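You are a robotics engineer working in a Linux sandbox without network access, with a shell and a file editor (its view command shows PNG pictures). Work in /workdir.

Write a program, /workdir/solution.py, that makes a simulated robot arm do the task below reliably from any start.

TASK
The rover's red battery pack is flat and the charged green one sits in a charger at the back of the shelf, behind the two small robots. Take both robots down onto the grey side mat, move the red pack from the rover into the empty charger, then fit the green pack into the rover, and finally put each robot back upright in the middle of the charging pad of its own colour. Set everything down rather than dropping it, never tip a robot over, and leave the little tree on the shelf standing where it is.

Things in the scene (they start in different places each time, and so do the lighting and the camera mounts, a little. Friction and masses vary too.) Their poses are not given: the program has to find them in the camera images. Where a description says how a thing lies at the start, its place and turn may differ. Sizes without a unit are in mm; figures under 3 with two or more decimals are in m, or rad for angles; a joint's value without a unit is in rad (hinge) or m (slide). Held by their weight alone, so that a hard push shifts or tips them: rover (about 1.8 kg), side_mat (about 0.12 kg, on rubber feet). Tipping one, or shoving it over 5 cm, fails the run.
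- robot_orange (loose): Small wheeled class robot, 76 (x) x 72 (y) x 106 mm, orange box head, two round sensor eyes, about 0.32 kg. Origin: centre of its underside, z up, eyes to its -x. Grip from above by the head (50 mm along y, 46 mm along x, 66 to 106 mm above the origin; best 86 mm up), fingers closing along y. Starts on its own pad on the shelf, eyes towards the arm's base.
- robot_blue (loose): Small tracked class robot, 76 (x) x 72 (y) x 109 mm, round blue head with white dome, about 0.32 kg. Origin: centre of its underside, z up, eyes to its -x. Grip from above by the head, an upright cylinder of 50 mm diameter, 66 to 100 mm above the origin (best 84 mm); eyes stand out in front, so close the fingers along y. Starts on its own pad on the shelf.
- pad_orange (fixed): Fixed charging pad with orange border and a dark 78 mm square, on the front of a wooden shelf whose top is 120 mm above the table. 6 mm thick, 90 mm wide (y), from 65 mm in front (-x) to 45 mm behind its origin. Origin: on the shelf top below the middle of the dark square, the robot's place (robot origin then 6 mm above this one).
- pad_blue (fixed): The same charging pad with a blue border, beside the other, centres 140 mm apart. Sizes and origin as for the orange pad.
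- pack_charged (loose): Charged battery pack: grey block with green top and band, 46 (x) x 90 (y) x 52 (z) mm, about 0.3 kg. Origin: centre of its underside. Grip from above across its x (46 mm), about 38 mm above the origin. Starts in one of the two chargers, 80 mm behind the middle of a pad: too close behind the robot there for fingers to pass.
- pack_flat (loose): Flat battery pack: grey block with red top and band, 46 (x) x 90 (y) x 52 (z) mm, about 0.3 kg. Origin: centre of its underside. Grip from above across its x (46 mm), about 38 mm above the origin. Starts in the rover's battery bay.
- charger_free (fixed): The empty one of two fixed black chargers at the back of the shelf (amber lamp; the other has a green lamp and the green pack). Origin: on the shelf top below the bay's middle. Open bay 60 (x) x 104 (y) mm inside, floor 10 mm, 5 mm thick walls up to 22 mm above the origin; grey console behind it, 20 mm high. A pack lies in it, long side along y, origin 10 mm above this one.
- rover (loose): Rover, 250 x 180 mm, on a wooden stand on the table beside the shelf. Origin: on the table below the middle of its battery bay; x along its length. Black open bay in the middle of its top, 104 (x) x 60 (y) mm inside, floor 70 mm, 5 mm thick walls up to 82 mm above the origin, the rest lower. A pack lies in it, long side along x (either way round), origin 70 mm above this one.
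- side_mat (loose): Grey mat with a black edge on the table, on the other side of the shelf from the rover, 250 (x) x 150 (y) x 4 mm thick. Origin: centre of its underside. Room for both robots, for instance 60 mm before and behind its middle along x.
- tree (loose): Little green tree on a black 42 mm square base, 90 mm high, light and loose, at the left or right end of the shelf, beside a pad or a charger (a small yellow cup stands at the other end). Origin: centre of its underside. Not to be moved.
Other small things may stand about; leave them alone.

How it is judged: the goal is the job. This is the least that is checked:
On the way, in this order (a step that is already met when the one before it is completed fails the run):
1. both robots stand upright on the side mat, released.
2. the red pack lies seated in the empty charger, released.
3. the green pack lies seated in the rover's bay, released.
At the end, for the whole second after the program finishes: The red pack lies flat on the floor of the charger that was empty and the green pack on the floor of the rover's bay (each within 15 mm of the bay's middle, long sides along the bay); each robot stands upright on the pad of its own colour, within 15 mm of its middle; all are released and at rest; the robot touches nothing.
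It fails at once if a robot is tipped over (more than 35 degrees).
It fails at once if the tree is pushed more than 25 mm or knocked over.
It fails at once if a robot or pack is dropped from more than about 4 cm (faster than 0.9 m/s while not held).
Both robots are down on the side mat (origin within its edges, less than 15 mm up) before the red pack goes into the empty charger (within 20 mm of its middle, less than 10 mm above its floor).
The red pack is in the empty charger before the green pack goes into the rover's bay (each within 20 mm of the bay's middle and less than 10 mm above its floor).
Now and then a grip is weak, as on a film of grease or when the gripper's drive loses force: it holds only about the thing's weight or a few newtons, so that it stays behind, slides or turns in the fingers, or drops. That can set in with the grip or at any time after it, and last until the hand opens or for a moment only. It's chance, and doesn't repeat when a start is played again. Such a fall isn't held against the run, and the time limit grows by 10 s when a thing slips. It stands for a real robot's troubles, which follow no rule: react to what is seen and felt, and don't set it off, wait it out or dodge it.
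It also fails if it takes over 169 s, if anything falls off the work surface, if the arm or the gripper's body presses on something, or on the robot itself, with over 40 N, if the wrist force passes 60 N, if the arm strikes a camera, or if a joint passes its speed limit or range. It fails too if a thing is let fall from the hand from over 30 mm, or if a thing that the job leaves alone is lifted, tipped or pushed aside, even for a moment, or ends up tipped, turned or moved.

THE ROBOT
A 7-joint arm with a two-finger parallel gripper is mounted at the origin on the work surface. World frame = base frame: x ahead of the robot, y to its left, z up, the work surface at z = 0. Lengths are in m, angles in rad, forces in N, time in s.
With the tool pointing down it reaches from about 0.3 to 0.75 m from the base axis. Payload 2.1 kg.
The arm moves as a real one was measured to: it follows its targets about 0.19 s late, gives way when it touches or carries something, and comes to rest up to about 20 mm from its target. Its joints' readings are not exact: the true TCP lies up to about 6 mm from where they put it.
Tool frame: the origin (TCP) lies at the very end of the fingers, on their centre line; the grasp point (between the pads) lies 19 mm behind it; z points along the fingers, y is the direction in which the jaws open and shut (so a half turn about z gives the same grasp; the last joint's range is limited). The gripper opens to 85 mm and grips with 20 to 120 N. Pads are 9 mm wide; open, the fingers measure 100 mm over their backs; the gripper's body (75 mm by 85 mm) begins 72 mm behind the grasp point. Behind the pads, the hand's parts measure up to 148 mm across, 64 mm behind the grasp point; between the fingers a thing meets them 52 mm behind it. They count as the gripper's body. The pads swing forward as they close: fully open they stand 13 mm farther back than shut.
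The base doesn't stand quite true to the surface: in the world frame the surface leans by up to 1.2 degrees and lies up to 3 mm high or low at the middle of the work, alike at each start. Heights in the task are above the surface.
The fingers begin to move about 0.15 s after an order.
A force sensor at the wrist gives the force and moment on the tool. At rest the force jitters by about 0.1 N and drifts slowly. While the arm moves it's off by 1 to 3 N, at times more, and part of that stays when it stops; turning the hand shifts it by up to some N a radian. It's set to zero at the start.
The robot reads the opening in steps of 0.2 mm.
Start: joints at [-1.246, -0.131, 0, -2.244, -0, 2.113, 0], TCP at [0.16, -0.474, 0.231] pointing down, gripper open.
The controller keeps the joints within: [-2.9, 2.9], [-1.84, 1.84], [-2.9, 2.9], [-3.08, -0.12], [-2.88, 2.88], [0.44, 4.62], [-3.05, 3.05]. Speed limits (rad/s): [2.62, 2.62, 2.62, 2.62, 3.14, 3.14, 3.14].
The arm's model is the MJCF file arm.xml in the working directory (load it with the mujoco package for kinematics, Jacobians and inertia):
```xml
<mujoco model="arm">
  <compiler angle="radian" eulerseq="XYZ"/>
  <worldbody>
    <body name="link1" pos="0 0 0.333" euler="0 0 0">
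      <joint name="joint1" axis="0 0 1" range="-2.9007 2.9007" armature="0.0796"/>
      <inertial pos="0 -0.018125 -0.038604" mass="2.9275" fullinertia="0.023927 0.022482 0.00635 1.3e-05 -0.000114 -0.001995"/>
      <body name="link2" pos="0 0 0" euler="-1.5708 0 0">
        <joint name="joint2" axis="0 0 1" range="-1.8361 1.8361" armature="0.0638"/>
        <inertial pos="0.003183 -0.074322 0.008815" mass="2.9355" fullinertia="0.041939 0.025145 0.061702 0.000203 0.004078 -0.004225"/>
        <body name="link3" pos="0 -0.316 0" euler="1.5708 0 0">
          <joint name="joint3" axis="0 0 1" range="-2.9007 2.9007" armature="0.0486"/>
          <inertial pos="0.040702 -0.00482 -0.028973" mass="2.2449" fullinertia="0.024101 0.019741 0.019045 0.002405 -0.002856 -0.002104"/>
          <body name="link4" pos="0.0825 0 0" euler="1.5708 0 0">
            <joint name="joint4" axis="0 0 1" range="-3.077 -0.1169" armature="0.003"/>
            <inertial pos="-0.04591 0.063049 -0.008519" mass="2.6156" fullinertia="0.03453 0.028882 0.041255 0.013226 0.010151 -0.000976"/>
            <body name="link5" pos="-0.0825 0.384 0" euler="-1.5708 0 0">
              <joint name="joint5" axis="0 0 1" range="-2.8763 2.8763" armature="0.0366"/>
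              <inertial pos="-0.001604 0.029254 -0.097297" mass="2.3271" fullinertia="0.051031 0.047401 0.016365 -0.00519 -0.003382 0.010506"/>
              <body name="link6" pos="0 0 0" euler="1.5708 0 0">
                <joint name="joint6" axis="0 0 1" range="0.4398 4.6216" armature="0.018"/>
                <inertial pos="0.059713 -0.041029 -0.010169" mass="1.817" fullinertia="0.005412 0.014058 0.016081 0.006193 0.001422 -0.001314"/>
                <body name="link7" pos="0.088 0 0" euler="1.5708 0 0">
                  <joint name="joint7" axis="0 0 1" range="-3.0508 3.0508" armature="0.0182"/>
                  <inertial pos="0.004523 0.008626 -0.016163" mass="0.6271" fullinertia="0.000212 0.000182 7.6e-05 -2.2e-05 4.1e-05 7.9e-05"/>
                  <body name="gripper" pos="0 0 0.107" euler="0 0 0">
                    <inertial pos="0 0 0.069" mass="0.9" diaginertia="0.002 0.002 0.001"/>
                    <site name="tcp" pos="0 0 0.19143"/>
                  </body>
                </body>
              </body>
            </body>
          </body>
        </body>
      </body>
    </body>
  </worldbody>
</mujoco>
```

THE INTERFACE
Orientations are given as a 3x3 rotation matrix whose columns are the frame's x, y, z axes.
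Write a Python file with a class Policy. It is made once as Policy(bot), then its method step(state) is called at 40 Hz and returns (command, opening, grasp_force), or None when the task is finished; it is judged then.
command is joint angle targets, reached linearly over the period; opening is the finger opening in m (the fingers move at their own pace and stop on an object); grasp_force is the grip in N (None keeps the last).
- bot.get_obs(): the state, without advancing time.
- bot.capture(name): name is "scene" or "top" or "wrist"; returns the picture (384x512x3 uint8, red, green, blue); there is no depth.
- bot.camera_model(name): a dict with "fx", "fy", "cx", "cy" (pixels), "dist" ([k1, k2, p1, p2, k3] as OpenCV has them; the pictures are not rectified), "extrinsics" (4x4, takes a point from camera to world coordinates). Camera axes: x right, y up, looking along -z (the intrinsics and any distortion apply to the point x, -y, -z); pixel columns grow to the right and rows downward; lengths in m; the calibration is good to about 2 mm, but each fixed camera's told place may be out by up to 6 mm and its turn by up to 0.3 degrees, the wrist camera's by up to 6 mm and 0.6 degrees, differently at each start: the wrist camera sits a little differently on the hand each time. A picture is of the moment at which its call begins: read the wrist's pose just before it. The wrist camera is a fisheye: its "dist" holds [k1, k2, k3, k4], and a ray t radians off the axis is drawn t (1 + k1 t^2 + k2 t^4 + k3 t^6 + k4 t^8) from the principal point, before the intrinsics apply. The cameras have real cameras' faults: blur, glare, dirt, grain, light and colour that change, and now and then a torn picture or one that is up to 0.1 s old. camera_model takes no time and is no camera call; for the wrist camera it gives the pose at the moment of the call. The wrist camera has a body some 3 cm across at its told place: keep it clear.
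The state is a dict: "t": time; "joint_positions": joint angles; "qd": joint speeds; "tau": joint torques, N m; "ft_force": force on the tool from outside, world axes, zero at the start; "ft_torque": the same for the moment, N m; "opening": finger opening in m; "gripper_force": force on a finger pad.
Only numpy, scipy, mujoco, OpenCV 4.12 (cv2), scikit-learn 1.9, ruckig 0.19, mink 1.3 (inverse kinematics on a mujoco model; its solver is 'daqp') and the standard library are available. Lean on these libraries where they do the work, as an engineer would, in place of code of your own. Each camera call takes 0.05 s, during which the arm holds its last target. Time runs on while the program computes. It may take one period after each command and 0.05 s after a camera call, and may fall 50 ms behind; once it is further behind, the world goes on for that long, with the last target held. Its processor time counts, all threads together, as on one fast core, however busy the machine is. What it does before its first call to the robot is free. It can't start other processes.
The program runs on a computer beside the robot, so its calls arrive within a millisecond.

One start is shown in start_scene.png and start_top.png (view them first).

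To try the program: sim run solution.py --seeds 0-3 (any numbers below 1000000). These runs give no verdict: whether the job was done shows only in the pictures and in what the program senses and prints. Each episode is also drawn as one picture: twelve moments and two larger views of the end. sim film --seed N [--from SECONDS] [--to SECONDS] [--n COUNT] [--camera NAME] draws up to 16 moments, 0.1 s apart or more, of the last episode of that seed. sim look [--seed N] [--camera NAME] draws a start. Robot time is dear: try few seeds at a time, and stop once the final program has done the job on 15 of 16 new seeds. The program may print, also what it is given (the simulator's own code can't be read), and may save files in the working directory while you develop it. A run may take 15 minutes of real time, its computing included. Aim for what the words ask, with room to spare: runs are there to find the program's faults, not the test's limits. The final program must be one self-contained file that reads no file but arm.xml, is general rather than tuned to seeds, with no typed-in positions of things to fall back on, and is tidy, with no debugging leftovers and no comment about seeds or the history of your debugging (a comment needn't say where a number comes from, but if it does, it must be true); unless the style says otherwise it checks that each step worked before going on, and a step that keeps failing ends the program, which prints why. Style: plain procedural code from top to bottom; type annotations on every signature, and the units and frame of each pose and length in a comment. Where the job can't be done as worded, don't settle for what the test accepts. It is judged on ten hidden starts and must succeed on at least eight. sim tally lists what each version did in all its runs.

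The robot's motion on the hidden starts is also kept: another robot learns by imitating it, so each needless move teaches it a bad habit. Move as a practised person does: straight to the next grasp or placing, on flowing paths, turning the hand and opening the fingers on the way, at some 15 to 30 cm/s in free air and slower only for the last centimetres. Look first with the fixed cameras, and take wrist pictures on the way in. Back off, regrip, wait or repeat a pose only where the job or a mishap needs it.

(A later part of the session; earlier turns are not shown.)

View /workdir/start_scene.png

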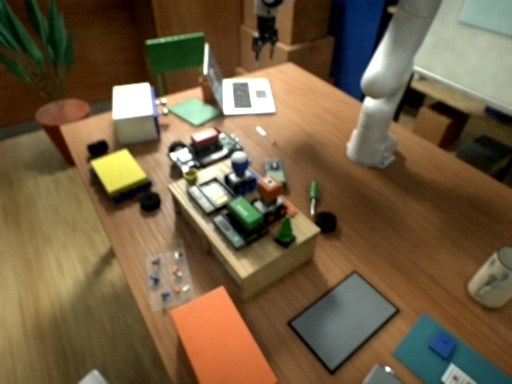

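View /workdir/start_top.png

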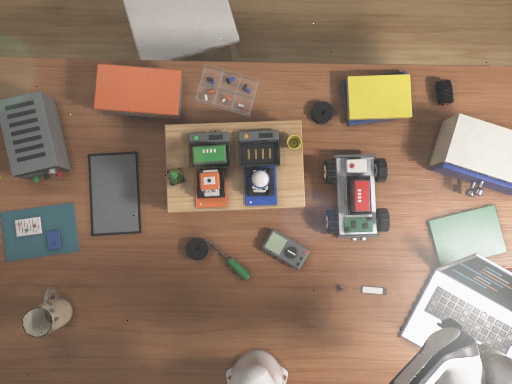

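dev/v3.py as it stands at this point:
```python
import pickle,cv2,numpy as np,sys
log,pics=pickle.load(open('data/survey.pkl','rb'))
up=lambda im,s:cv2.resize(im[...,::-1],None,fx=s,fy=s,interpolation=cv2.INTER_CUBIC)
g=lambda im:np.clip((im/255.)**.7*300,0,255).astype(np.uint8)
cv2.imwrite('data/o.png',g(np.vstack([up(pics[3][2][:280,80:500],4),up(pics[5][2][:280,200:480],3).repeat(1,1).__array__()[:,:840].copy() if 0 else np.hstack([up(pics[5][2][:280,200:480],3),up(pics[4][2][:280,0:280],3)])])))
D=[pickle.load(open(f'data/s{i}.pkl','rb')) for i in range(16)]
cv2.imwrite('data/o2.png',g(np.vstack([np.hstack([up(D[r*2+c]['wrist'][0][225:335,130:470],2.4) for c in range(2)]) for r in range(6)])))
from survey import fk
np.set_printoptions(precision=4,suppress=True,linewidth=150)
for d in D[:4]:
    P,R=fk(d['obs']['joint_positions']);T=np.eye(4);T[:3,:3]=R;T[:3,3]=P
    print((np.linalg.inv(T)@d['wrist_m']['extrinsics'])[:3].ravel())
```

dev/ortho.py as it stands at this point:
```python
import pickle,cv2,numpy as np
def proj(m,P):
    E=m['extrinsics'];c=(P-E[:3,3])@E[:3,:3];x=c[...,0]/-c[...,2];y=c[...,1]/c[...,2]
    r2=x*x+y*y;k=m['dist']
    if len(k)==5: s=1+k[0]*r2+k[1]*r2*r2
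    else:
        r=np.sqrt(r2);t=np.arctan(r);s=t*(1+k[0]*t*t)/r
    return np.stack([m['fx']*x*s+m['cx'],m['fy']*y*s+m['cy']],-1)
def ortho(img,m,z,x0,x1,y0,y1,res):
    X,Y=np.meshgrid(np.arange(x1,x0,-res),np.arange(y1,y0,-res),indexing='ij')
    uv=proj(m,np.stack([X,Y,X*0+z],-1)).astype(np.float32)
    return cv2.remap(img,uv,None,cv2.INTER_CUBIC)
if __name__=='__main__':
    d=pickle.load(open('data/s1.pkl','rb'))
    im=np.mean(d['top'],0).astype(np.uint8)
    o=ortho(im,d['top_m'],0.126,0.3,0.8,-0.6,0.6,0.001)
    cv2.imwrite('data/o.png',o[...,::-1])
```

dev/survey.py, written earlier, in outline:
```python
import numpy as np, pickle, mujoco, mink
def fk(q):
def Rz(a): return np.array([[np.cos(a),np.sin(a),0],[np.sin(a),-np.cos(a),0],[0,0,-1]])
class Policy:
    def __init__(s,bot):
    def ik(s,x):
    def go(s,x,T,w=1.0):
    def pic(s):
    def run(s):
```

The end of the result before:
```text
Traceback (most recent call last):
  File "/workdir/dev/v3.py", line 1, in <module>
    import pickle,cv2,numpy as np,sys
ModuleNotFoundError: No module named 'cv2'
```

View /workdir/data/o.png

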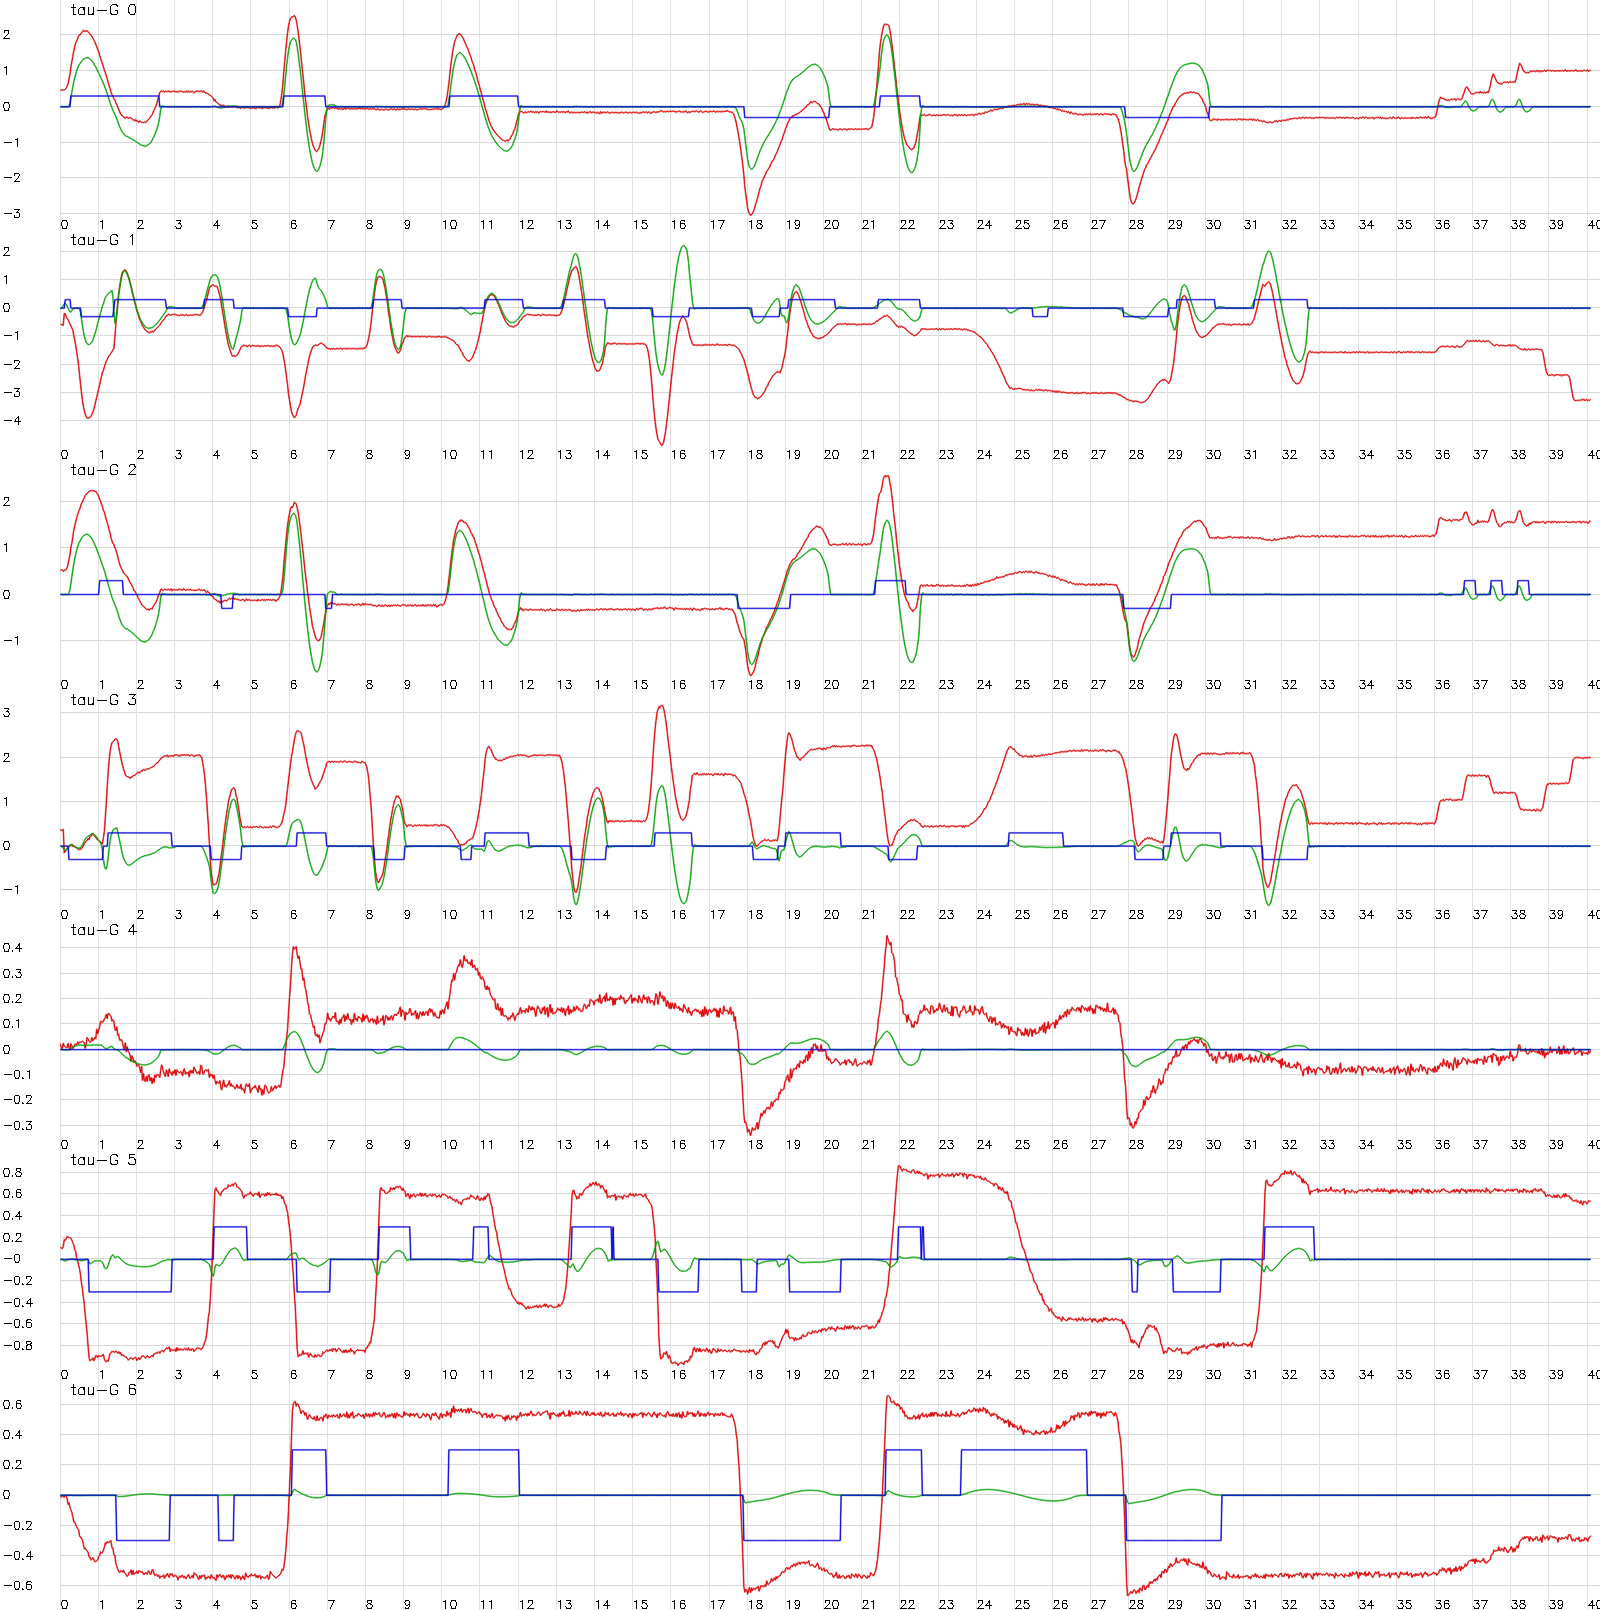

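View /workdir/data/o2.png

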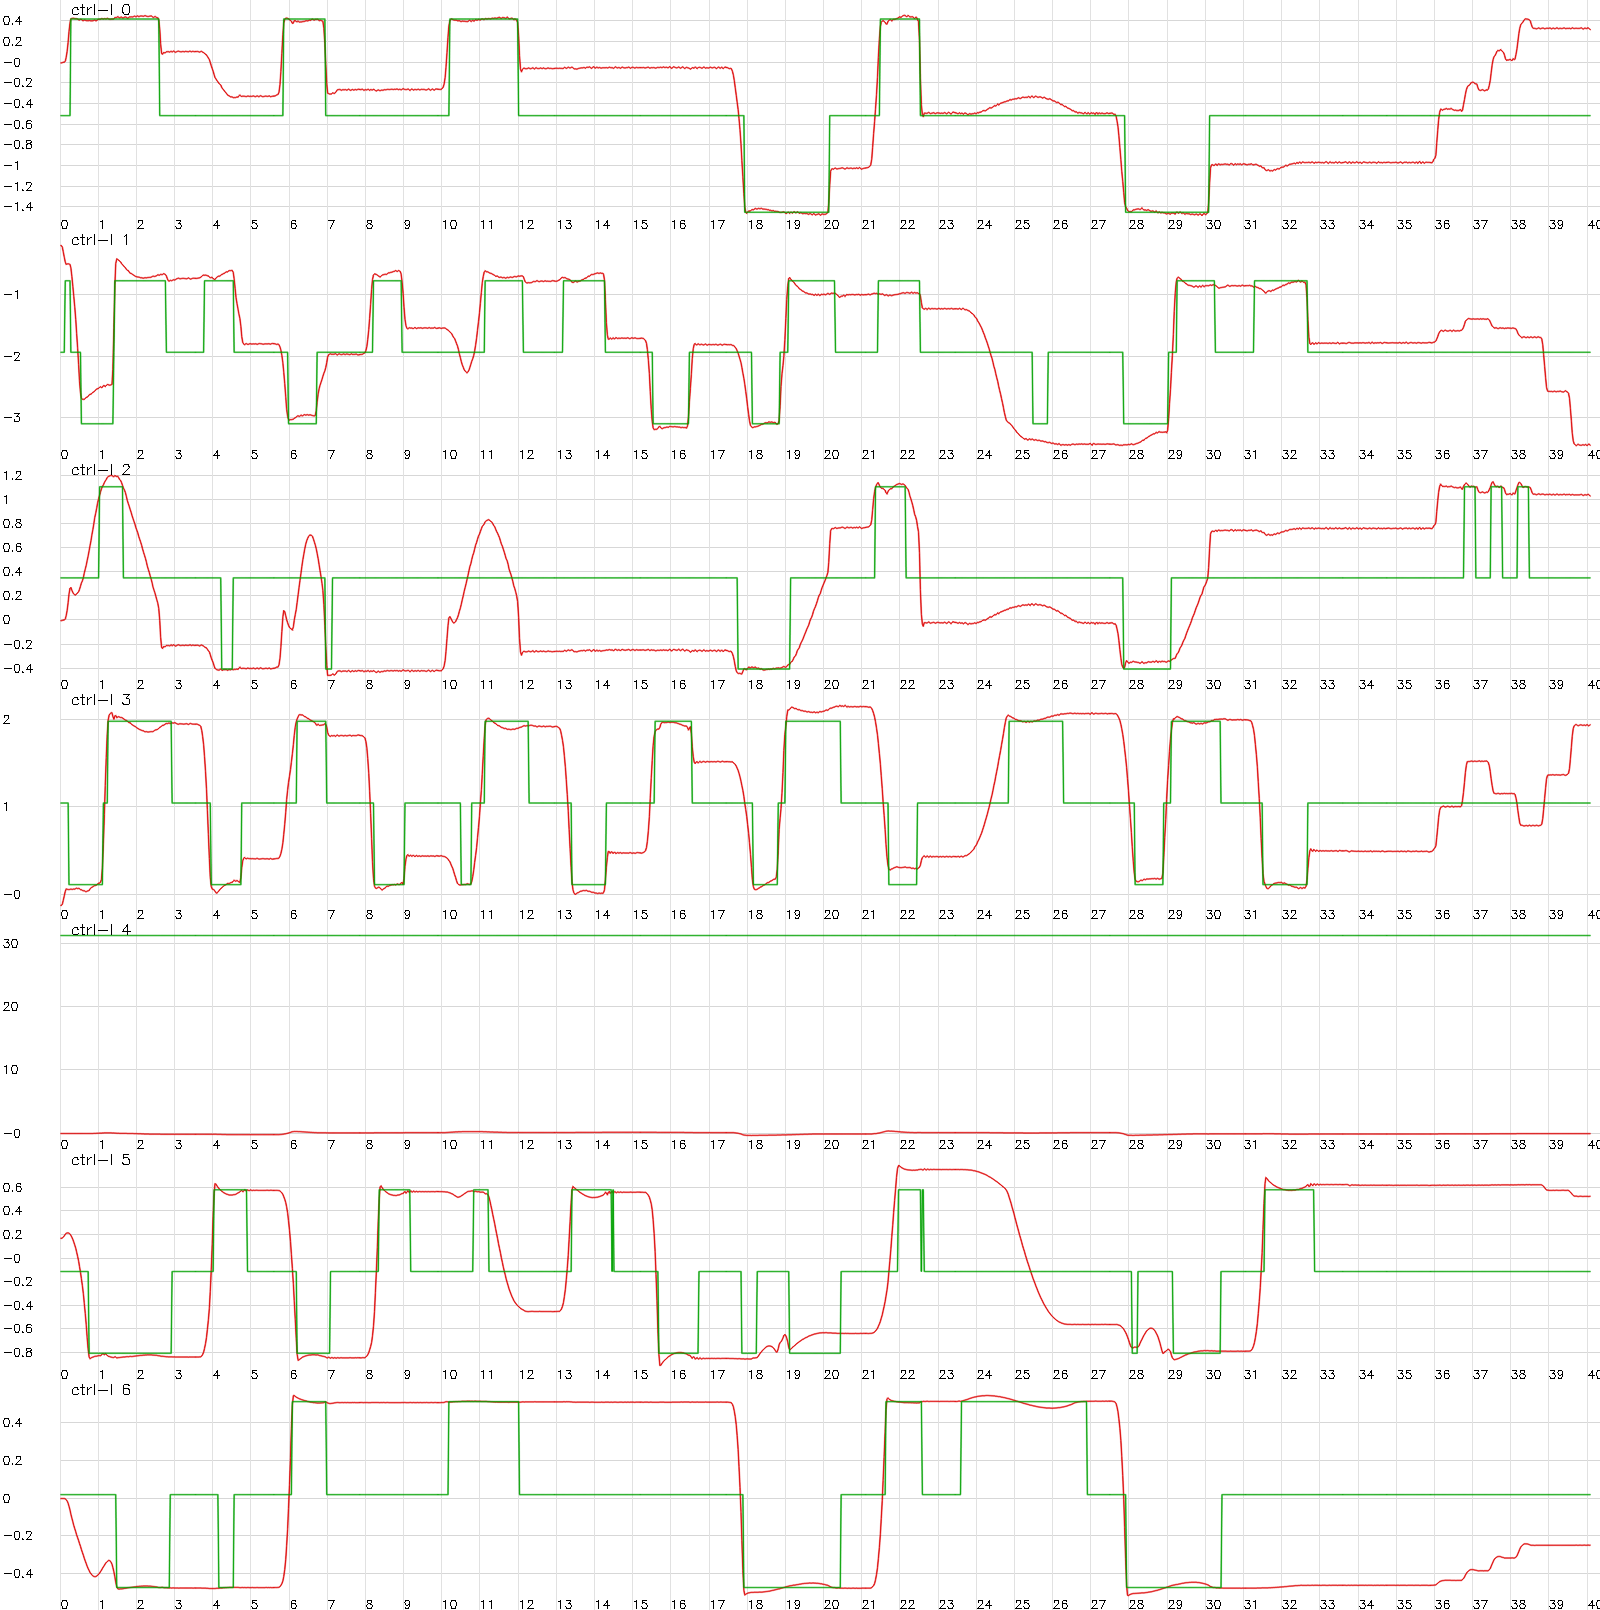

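```bash
cd /workdir; python dev/v3.py
```

```text
[ 0.0008 -0.9617 -0.274  -0.0777 -1.     -0.001   0.0005  0.0226 -0.0007  0.274  -0.9617 -0.1712]
[ 0.0008 -0.9617 -0.274  -0.0777 -1.     -0.001   0.0005  0.0226 -0.0007  0.274  -0.9617 -0.1712]
[ 0.0008 -0.9617 -0.274  -0.0776 -1.     -0.001   0.0005  0.0226 -0.0007  0.274  -0.9617 -0.1712]
[ 0.0008 -0.9617 -0.274  -0.0776 -1.     -0.001   0.0005  0.0226 -0.0007  0.274  -0.9617 -0.1712]
```

View /workdir/data/o.png

View /workdir/data/o2.png

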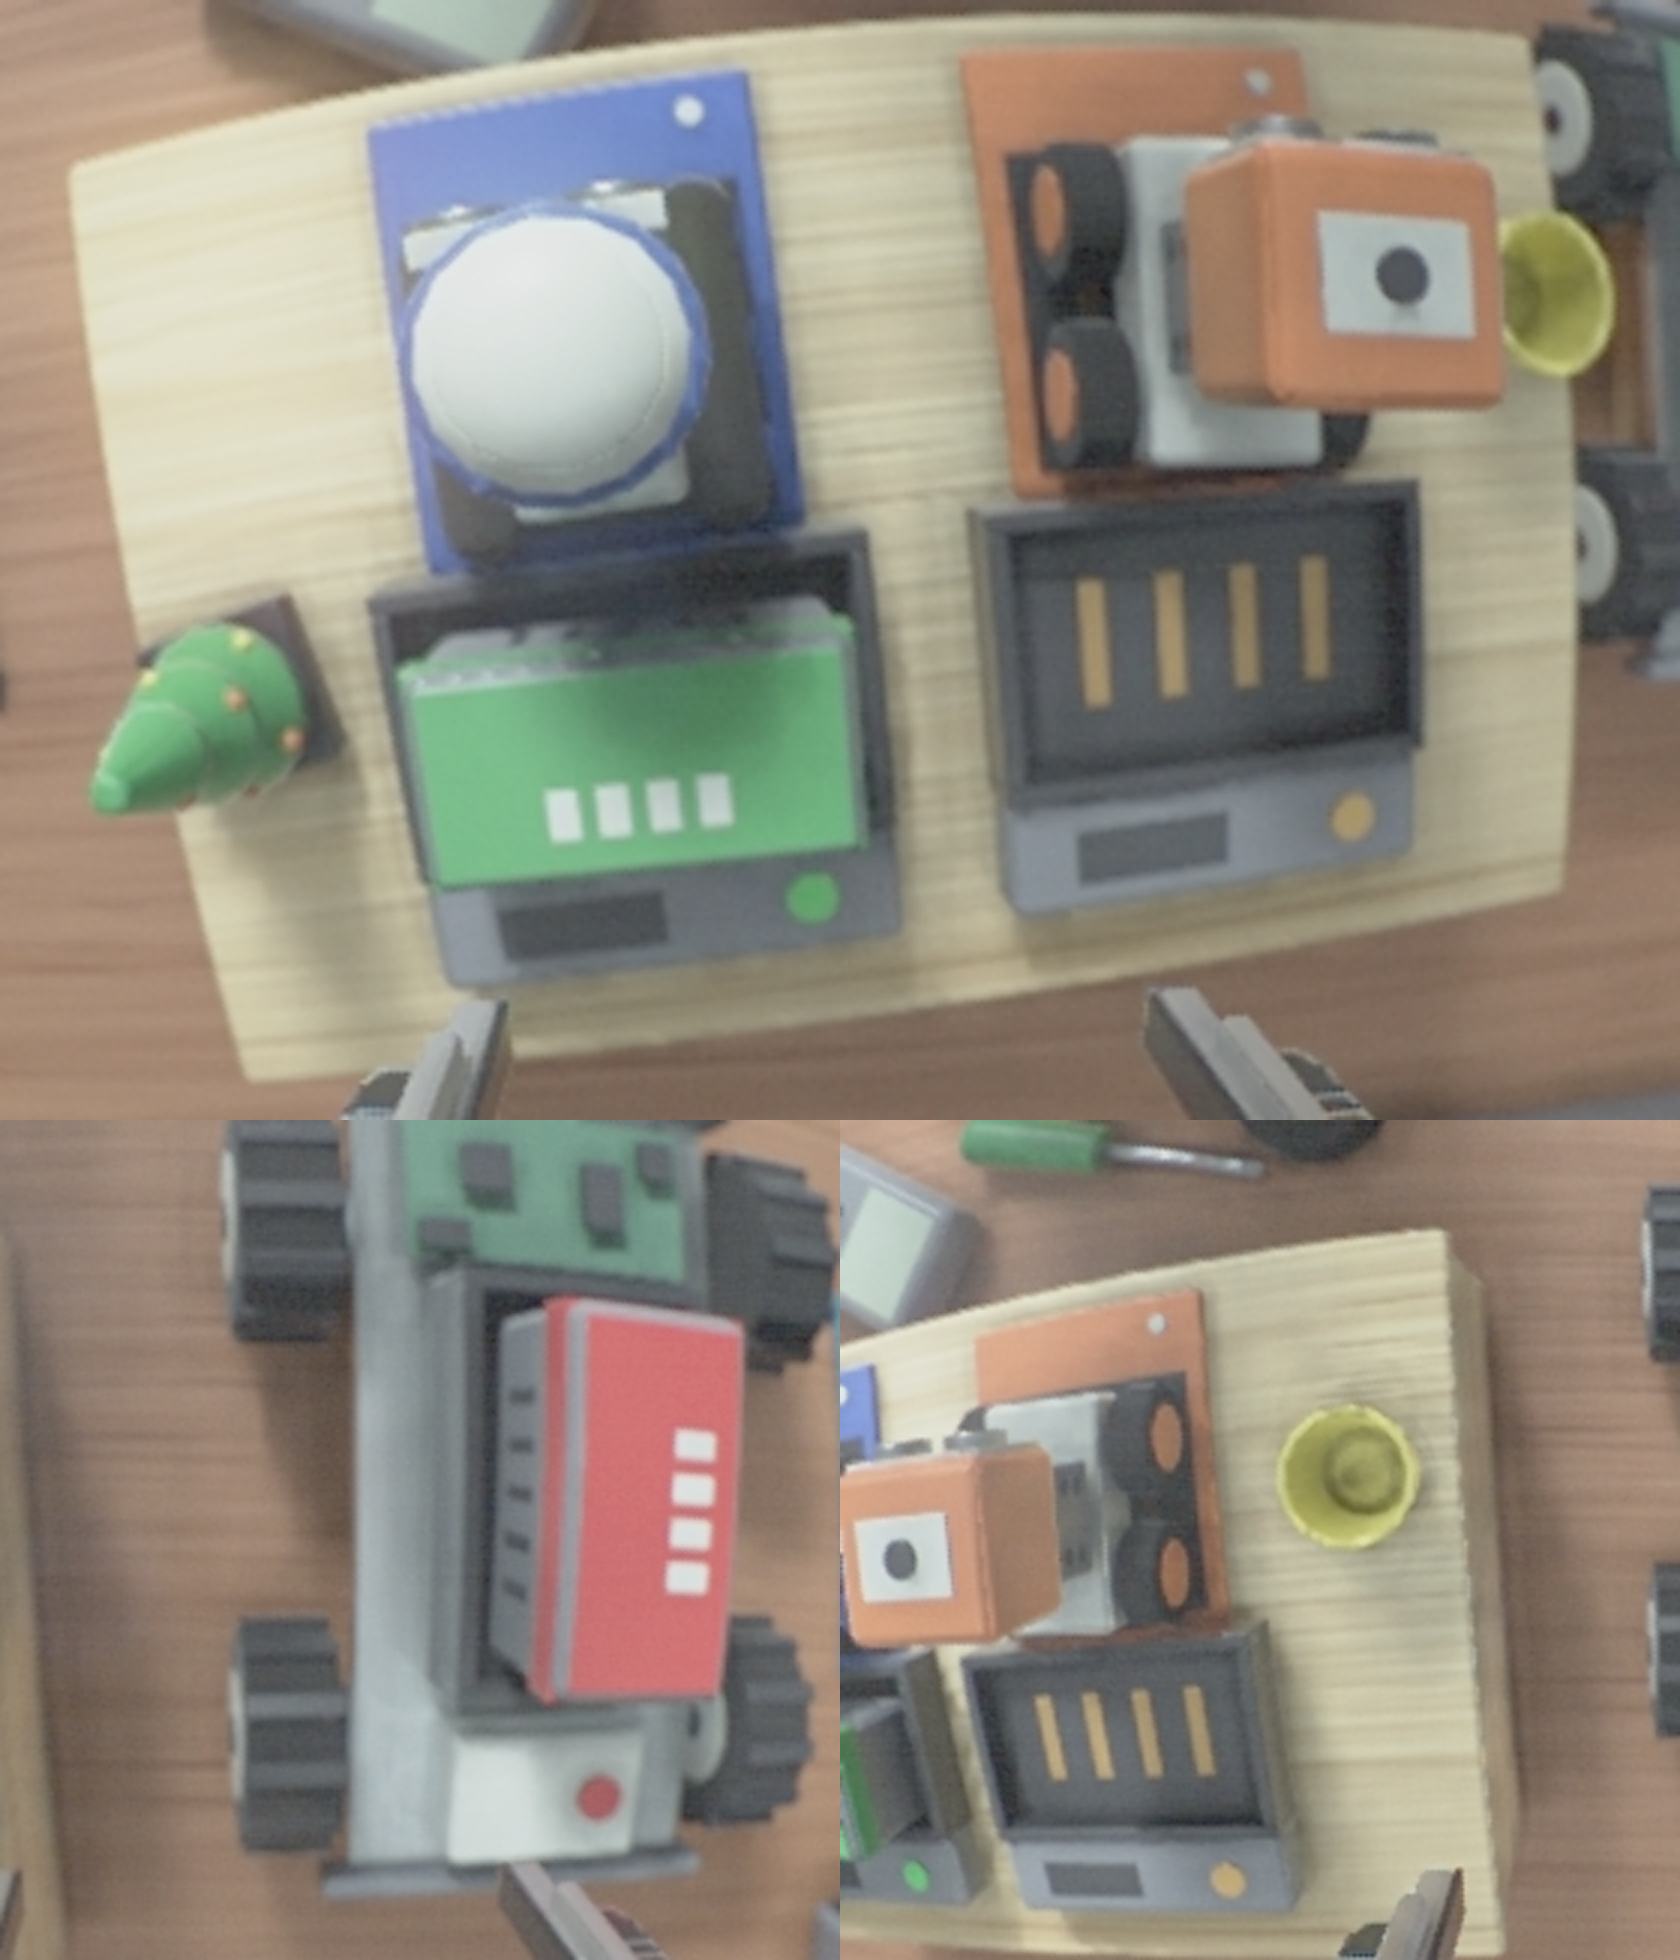

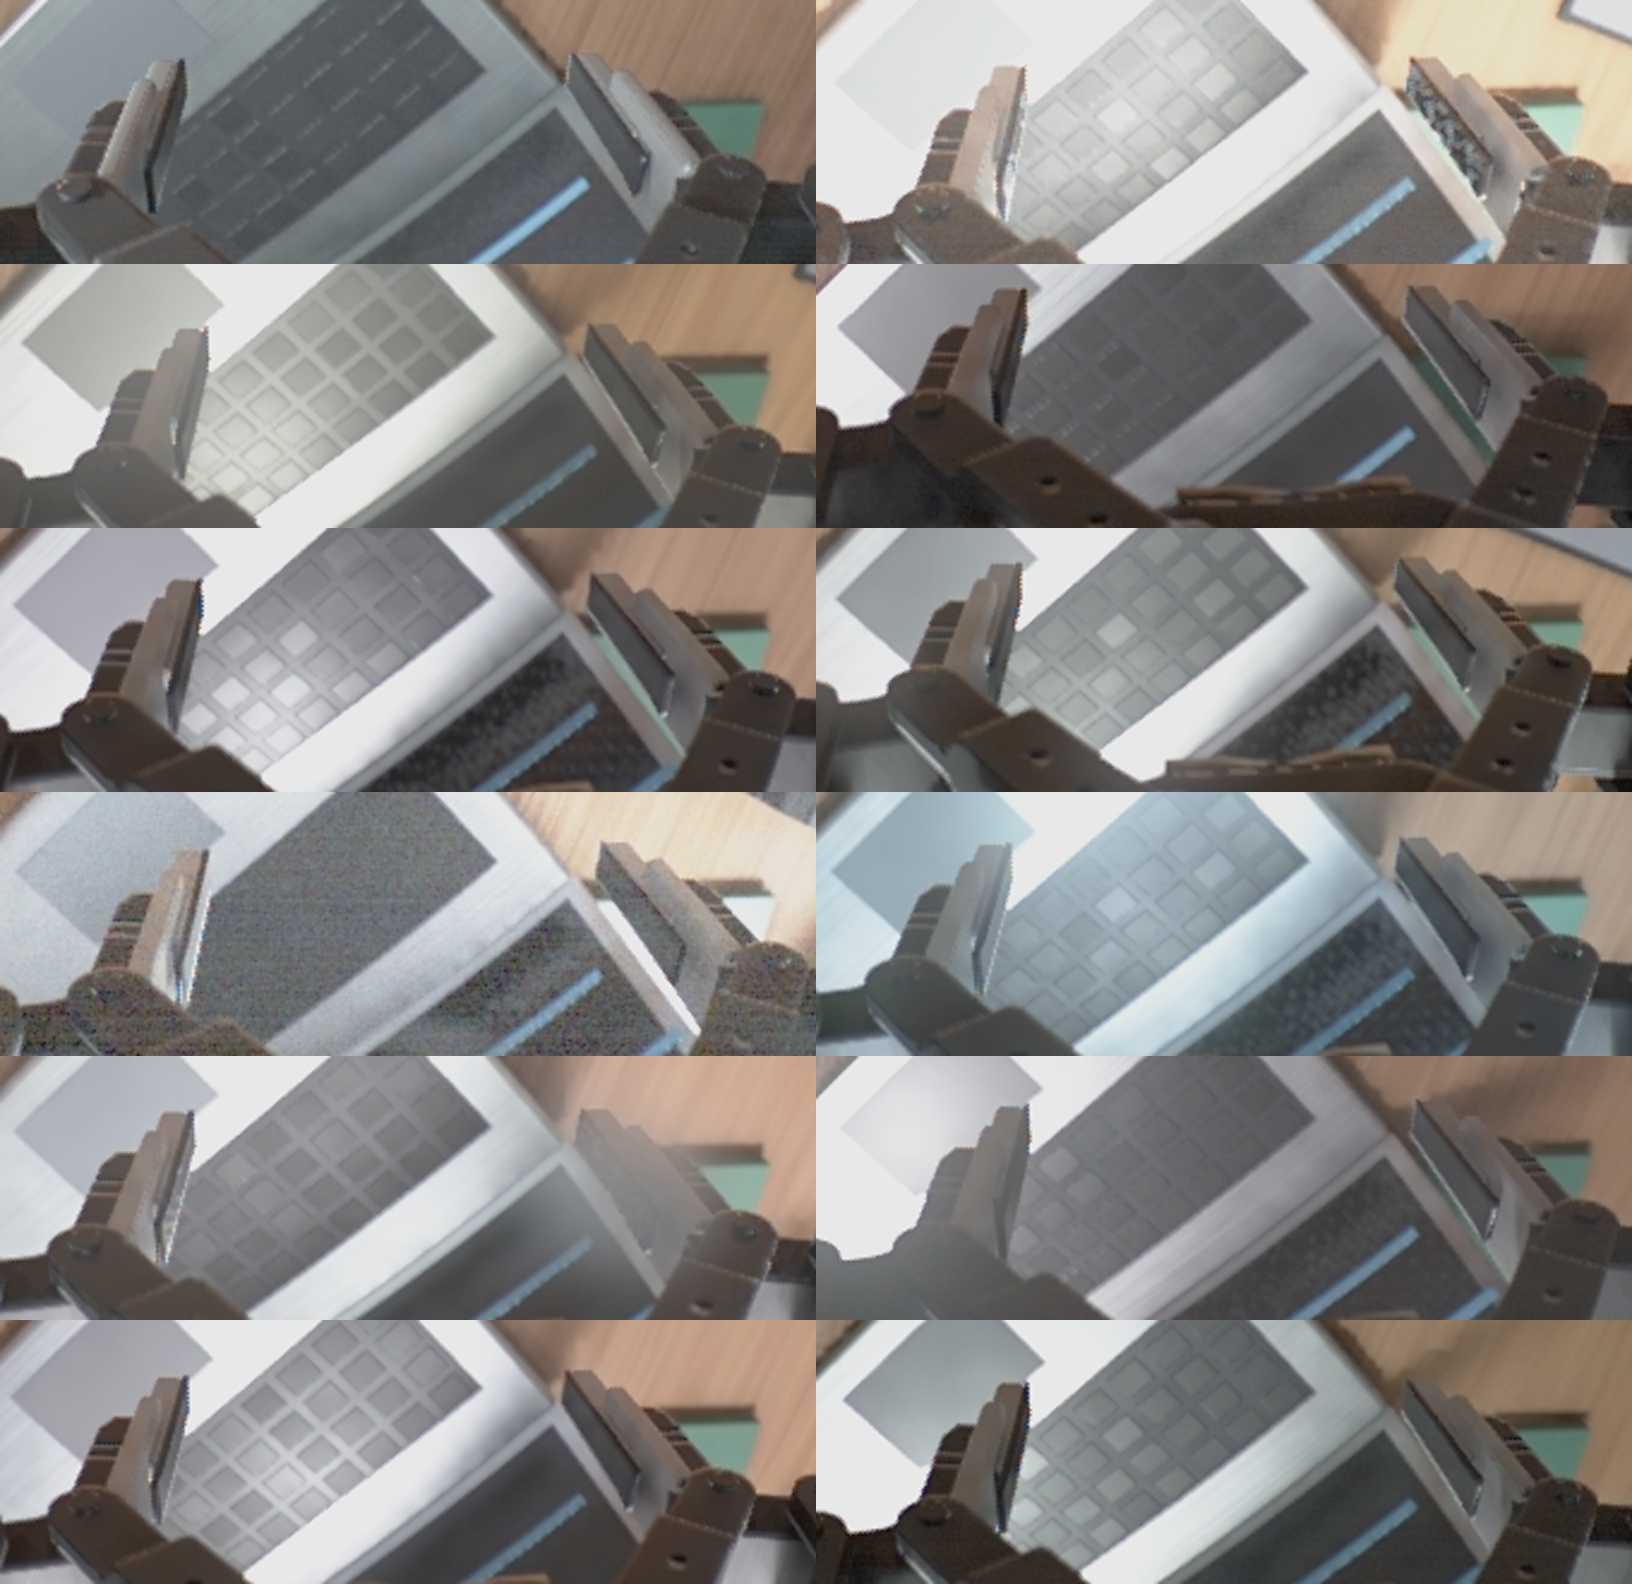

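```bash
cd /workdir; cat > dev/meas.py <<'E'
import pickle,cv2,numpy as np
from ortho import *
np.set_printoptions(precision=1,suppress=True,linewidth=150)
log,pics=pickle.load(open('data/survey.pkl','rb'))
def bp(m,uv,z):
    x=(uv[0]-m['cx'])/m['fx'];y=(uv[1]-m['cy'])/m['fy'];r=np.hypot(x,y);t=r
    for i in range(5): t=r/(1+m['dist'][0]*t*t)
    d=m['extrinsics'][:3,:3]@np.array([x/r*np.sin(t),-y/r*np.sin(t),-np.cos(t)]);o=m['extrinsics'][:3,3]
    return o+d*(z-o[2])/d[2]
m=pics[3][1]
f=lambda X,Y,z:bp(m,(80+(X+.5)/4-.5,(Y+.5)/4-.5),z)
for dz in (0,-.005,.005):
  a=f(688,111,.126+dz);b=f(1257,80,.126+dz);print(dz,np.linalg.norm(a-b),np.linalg.norm(f(813,898,.14+dz)-f(1352,817,.14+dz)))
a=f(368,130,.126);b=f(1302,52,.126);ey=(b-a)/np.linalg.norm(b-a);ex=np.array([ey[1],-ey[0],0]);o=(a+b)/2+.065*ex;o[2]=.12
print(o*1e3,np.arctan2(ex[1],ex[0]))
def L(n,z,*pts): print(n,[np.array([(f(X,Y,.12+z)-o)@ex,(f(X,Y,.12+z)-o)@ey])*1e3 for X,Y in pts])
L('shelf',0,(70,172),(1530,38),(1563,888),(248,1080))
L('pad',.006,(368,130),(748,70),(963,55),(1302,52),(688,111),(1257,80),(1006,156),(737,178))
L('charger',.022,(368,600),(866,528),(980,515),(1418,482),(1425,745),(1012,545),(1390,503))
L('gold',.01,(1077,580),(1103,578),(1112,707),(1154,573),(1229,566),(1300,558),(1324,556),(1330,679))
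L('console',.02,(1015,912),(1413,850),(1352,817),(1332,817),(1077,832),(1228,813),(1228,865),(813,898),(447,987),(900,932))
L('pack',.062,(412,696),(843,646),(860,848),(442,886),(545,792),(578,789),(583,840),(697,777),(729,774),(734,824))
L('orange',.112,(1318,211),(1468,220),(1475,337),(1326,335),(1402,275),(1376,275),(1265,148),(1490,165),(1500,402),(1280,405))
L('blue',.106,(400,352),(712,350),(555,201),(556,506),(413,352),(690,350))
c=cv2.resize(np.mean([p[2] for p in pics[:12]],0)[225:384,100:500,::-1].astype(np.float32),None,fx=4,fy=4,interpolation=cv2.INTER_CUBIC)
r=[ortho(pics[i][2],pics[i][1],z,.33,.69,.2,.48,.0006)[...,::-1] for i,z in((4,.07),(4,.082),(5,.122))]
r=np.hstack(r);r=np.pad(r,((0,0),(0,1600-r.shape[1]),(0,0)))
cv2.imwrite('data/o.png',np.clip((np.clip(np.vstack([c,r]),0,255)/255)**.7*320,0,255))
m=pics[0][1];from survey import fk
P,R=fk(pics[0][0]['joint_positions'])
for p in [(-4.5,42.5,-13),(4.5,42.5,-13),(-4.5,50,-13),(-4.5,-42.5,-13),(4.5,-42.5,-13),(-4.5,-50,-13)]: print(p,(proj(m,P+R@np.array(p)/1e3)-[100,225]+.5)*4-.5)
E
python dev/meas.py
```

View /workdir/data/o.png

```text
0 0.14068901672738676 0.14002317673923834
-0.005 0.14293722068592601 0.1423655473310687
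0.005 0.13844081276884754 0.1376808061474079
[469.3  42.3 120. ] 0.06803143687782684
shelf [array([ -74.9, -196.2]), array([-75.6, 193.9]), array([170. , 192.6]), array([ 174.7, -194.6])]
pad [array([ -65. , -114.9]), array([-65.3, -24.9]), array([-64.8,  26. ]), array([-65. , 114.9]), array([-56.8, -39.9]), array([-57.1, 100.8]), array([-38.9,  32.8]), array([-39.1, -30.8])]
charger [array([  46.1, -126.5]), array([ 44.9, -12.9]), array([44.7, 13.1]), array([ 45.5, 126. ]), array([112.3, 126.7]), array([52.2, 19.8]), array([ 50.2, 117.5])]
gold [array([63.6, 37.7]), array([63.8, 44.3]), array([95.6, 44.5]), array([63.8, 57.4]), array([63.9, 77.3]), array([63.6, 97. ]), array([ 63.6, 103.9]), array([ 95.2, 104.5])]
console [array([141.2,  14.8]), array([141.1, 125.1]), array([129.3, 106.1]), array([128.4, 100.1]), array([122.8,  31.3]), array([123.3,  70.8]), array([137. ,  70.7]), array([130.8, -34. ]), array([ 143.2, -125.7]), array([142.4, -13.9])]
pack [array([  62.4, -109.9]), array([ 63.5, -24.3]), array([105.1, -25. ]), array([ 102.7, -111.1]), array([ 85.4, -86.4]), array([ 85.6, -79.7]), array([ 96.3, -80.4]), array([ 86.1, -55.8]), array([ 86.3, -49.5]), array([ 96.8, -49.7])]
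orange [array([-9.9, 59.1]), array([-8.7, 89.4]), array([11.9, 88.3]), array([11., 58.]), array([ 1.1, 74.2]), array([ 1.1, 68.9]), array([-20.6,  50.8]), array([-18.8,  95.8]), array([23.4, 92.7]), array([22.3, 48.1])]
blue [array([ -1.5, -92.1]), array([  5.6, -42.9]), array([-21.7, -64.3]), array([ 27. , -70.6]), array([ -1.1, -89.9]), array([  5.2, -46.3])]
(-4.5, 42.5, -13) [469.7  75.2]
(4.5, 42.5, -13) [472.7 136.3]
(-4.5, 50, -13) [412.8  74.4]
(-4.5, -42.5, -13) [1103.3   66.2]
(4.5, -42.5, -13) [1094.8  125.3]
(-4.5, -50, -13) [1153.2   64.1]
[ WARN:0@0.200] global loadsave.cpp:1063 imwrite_ Unsupported depth image for selected encoder is fallbacked to CV_8U.
```

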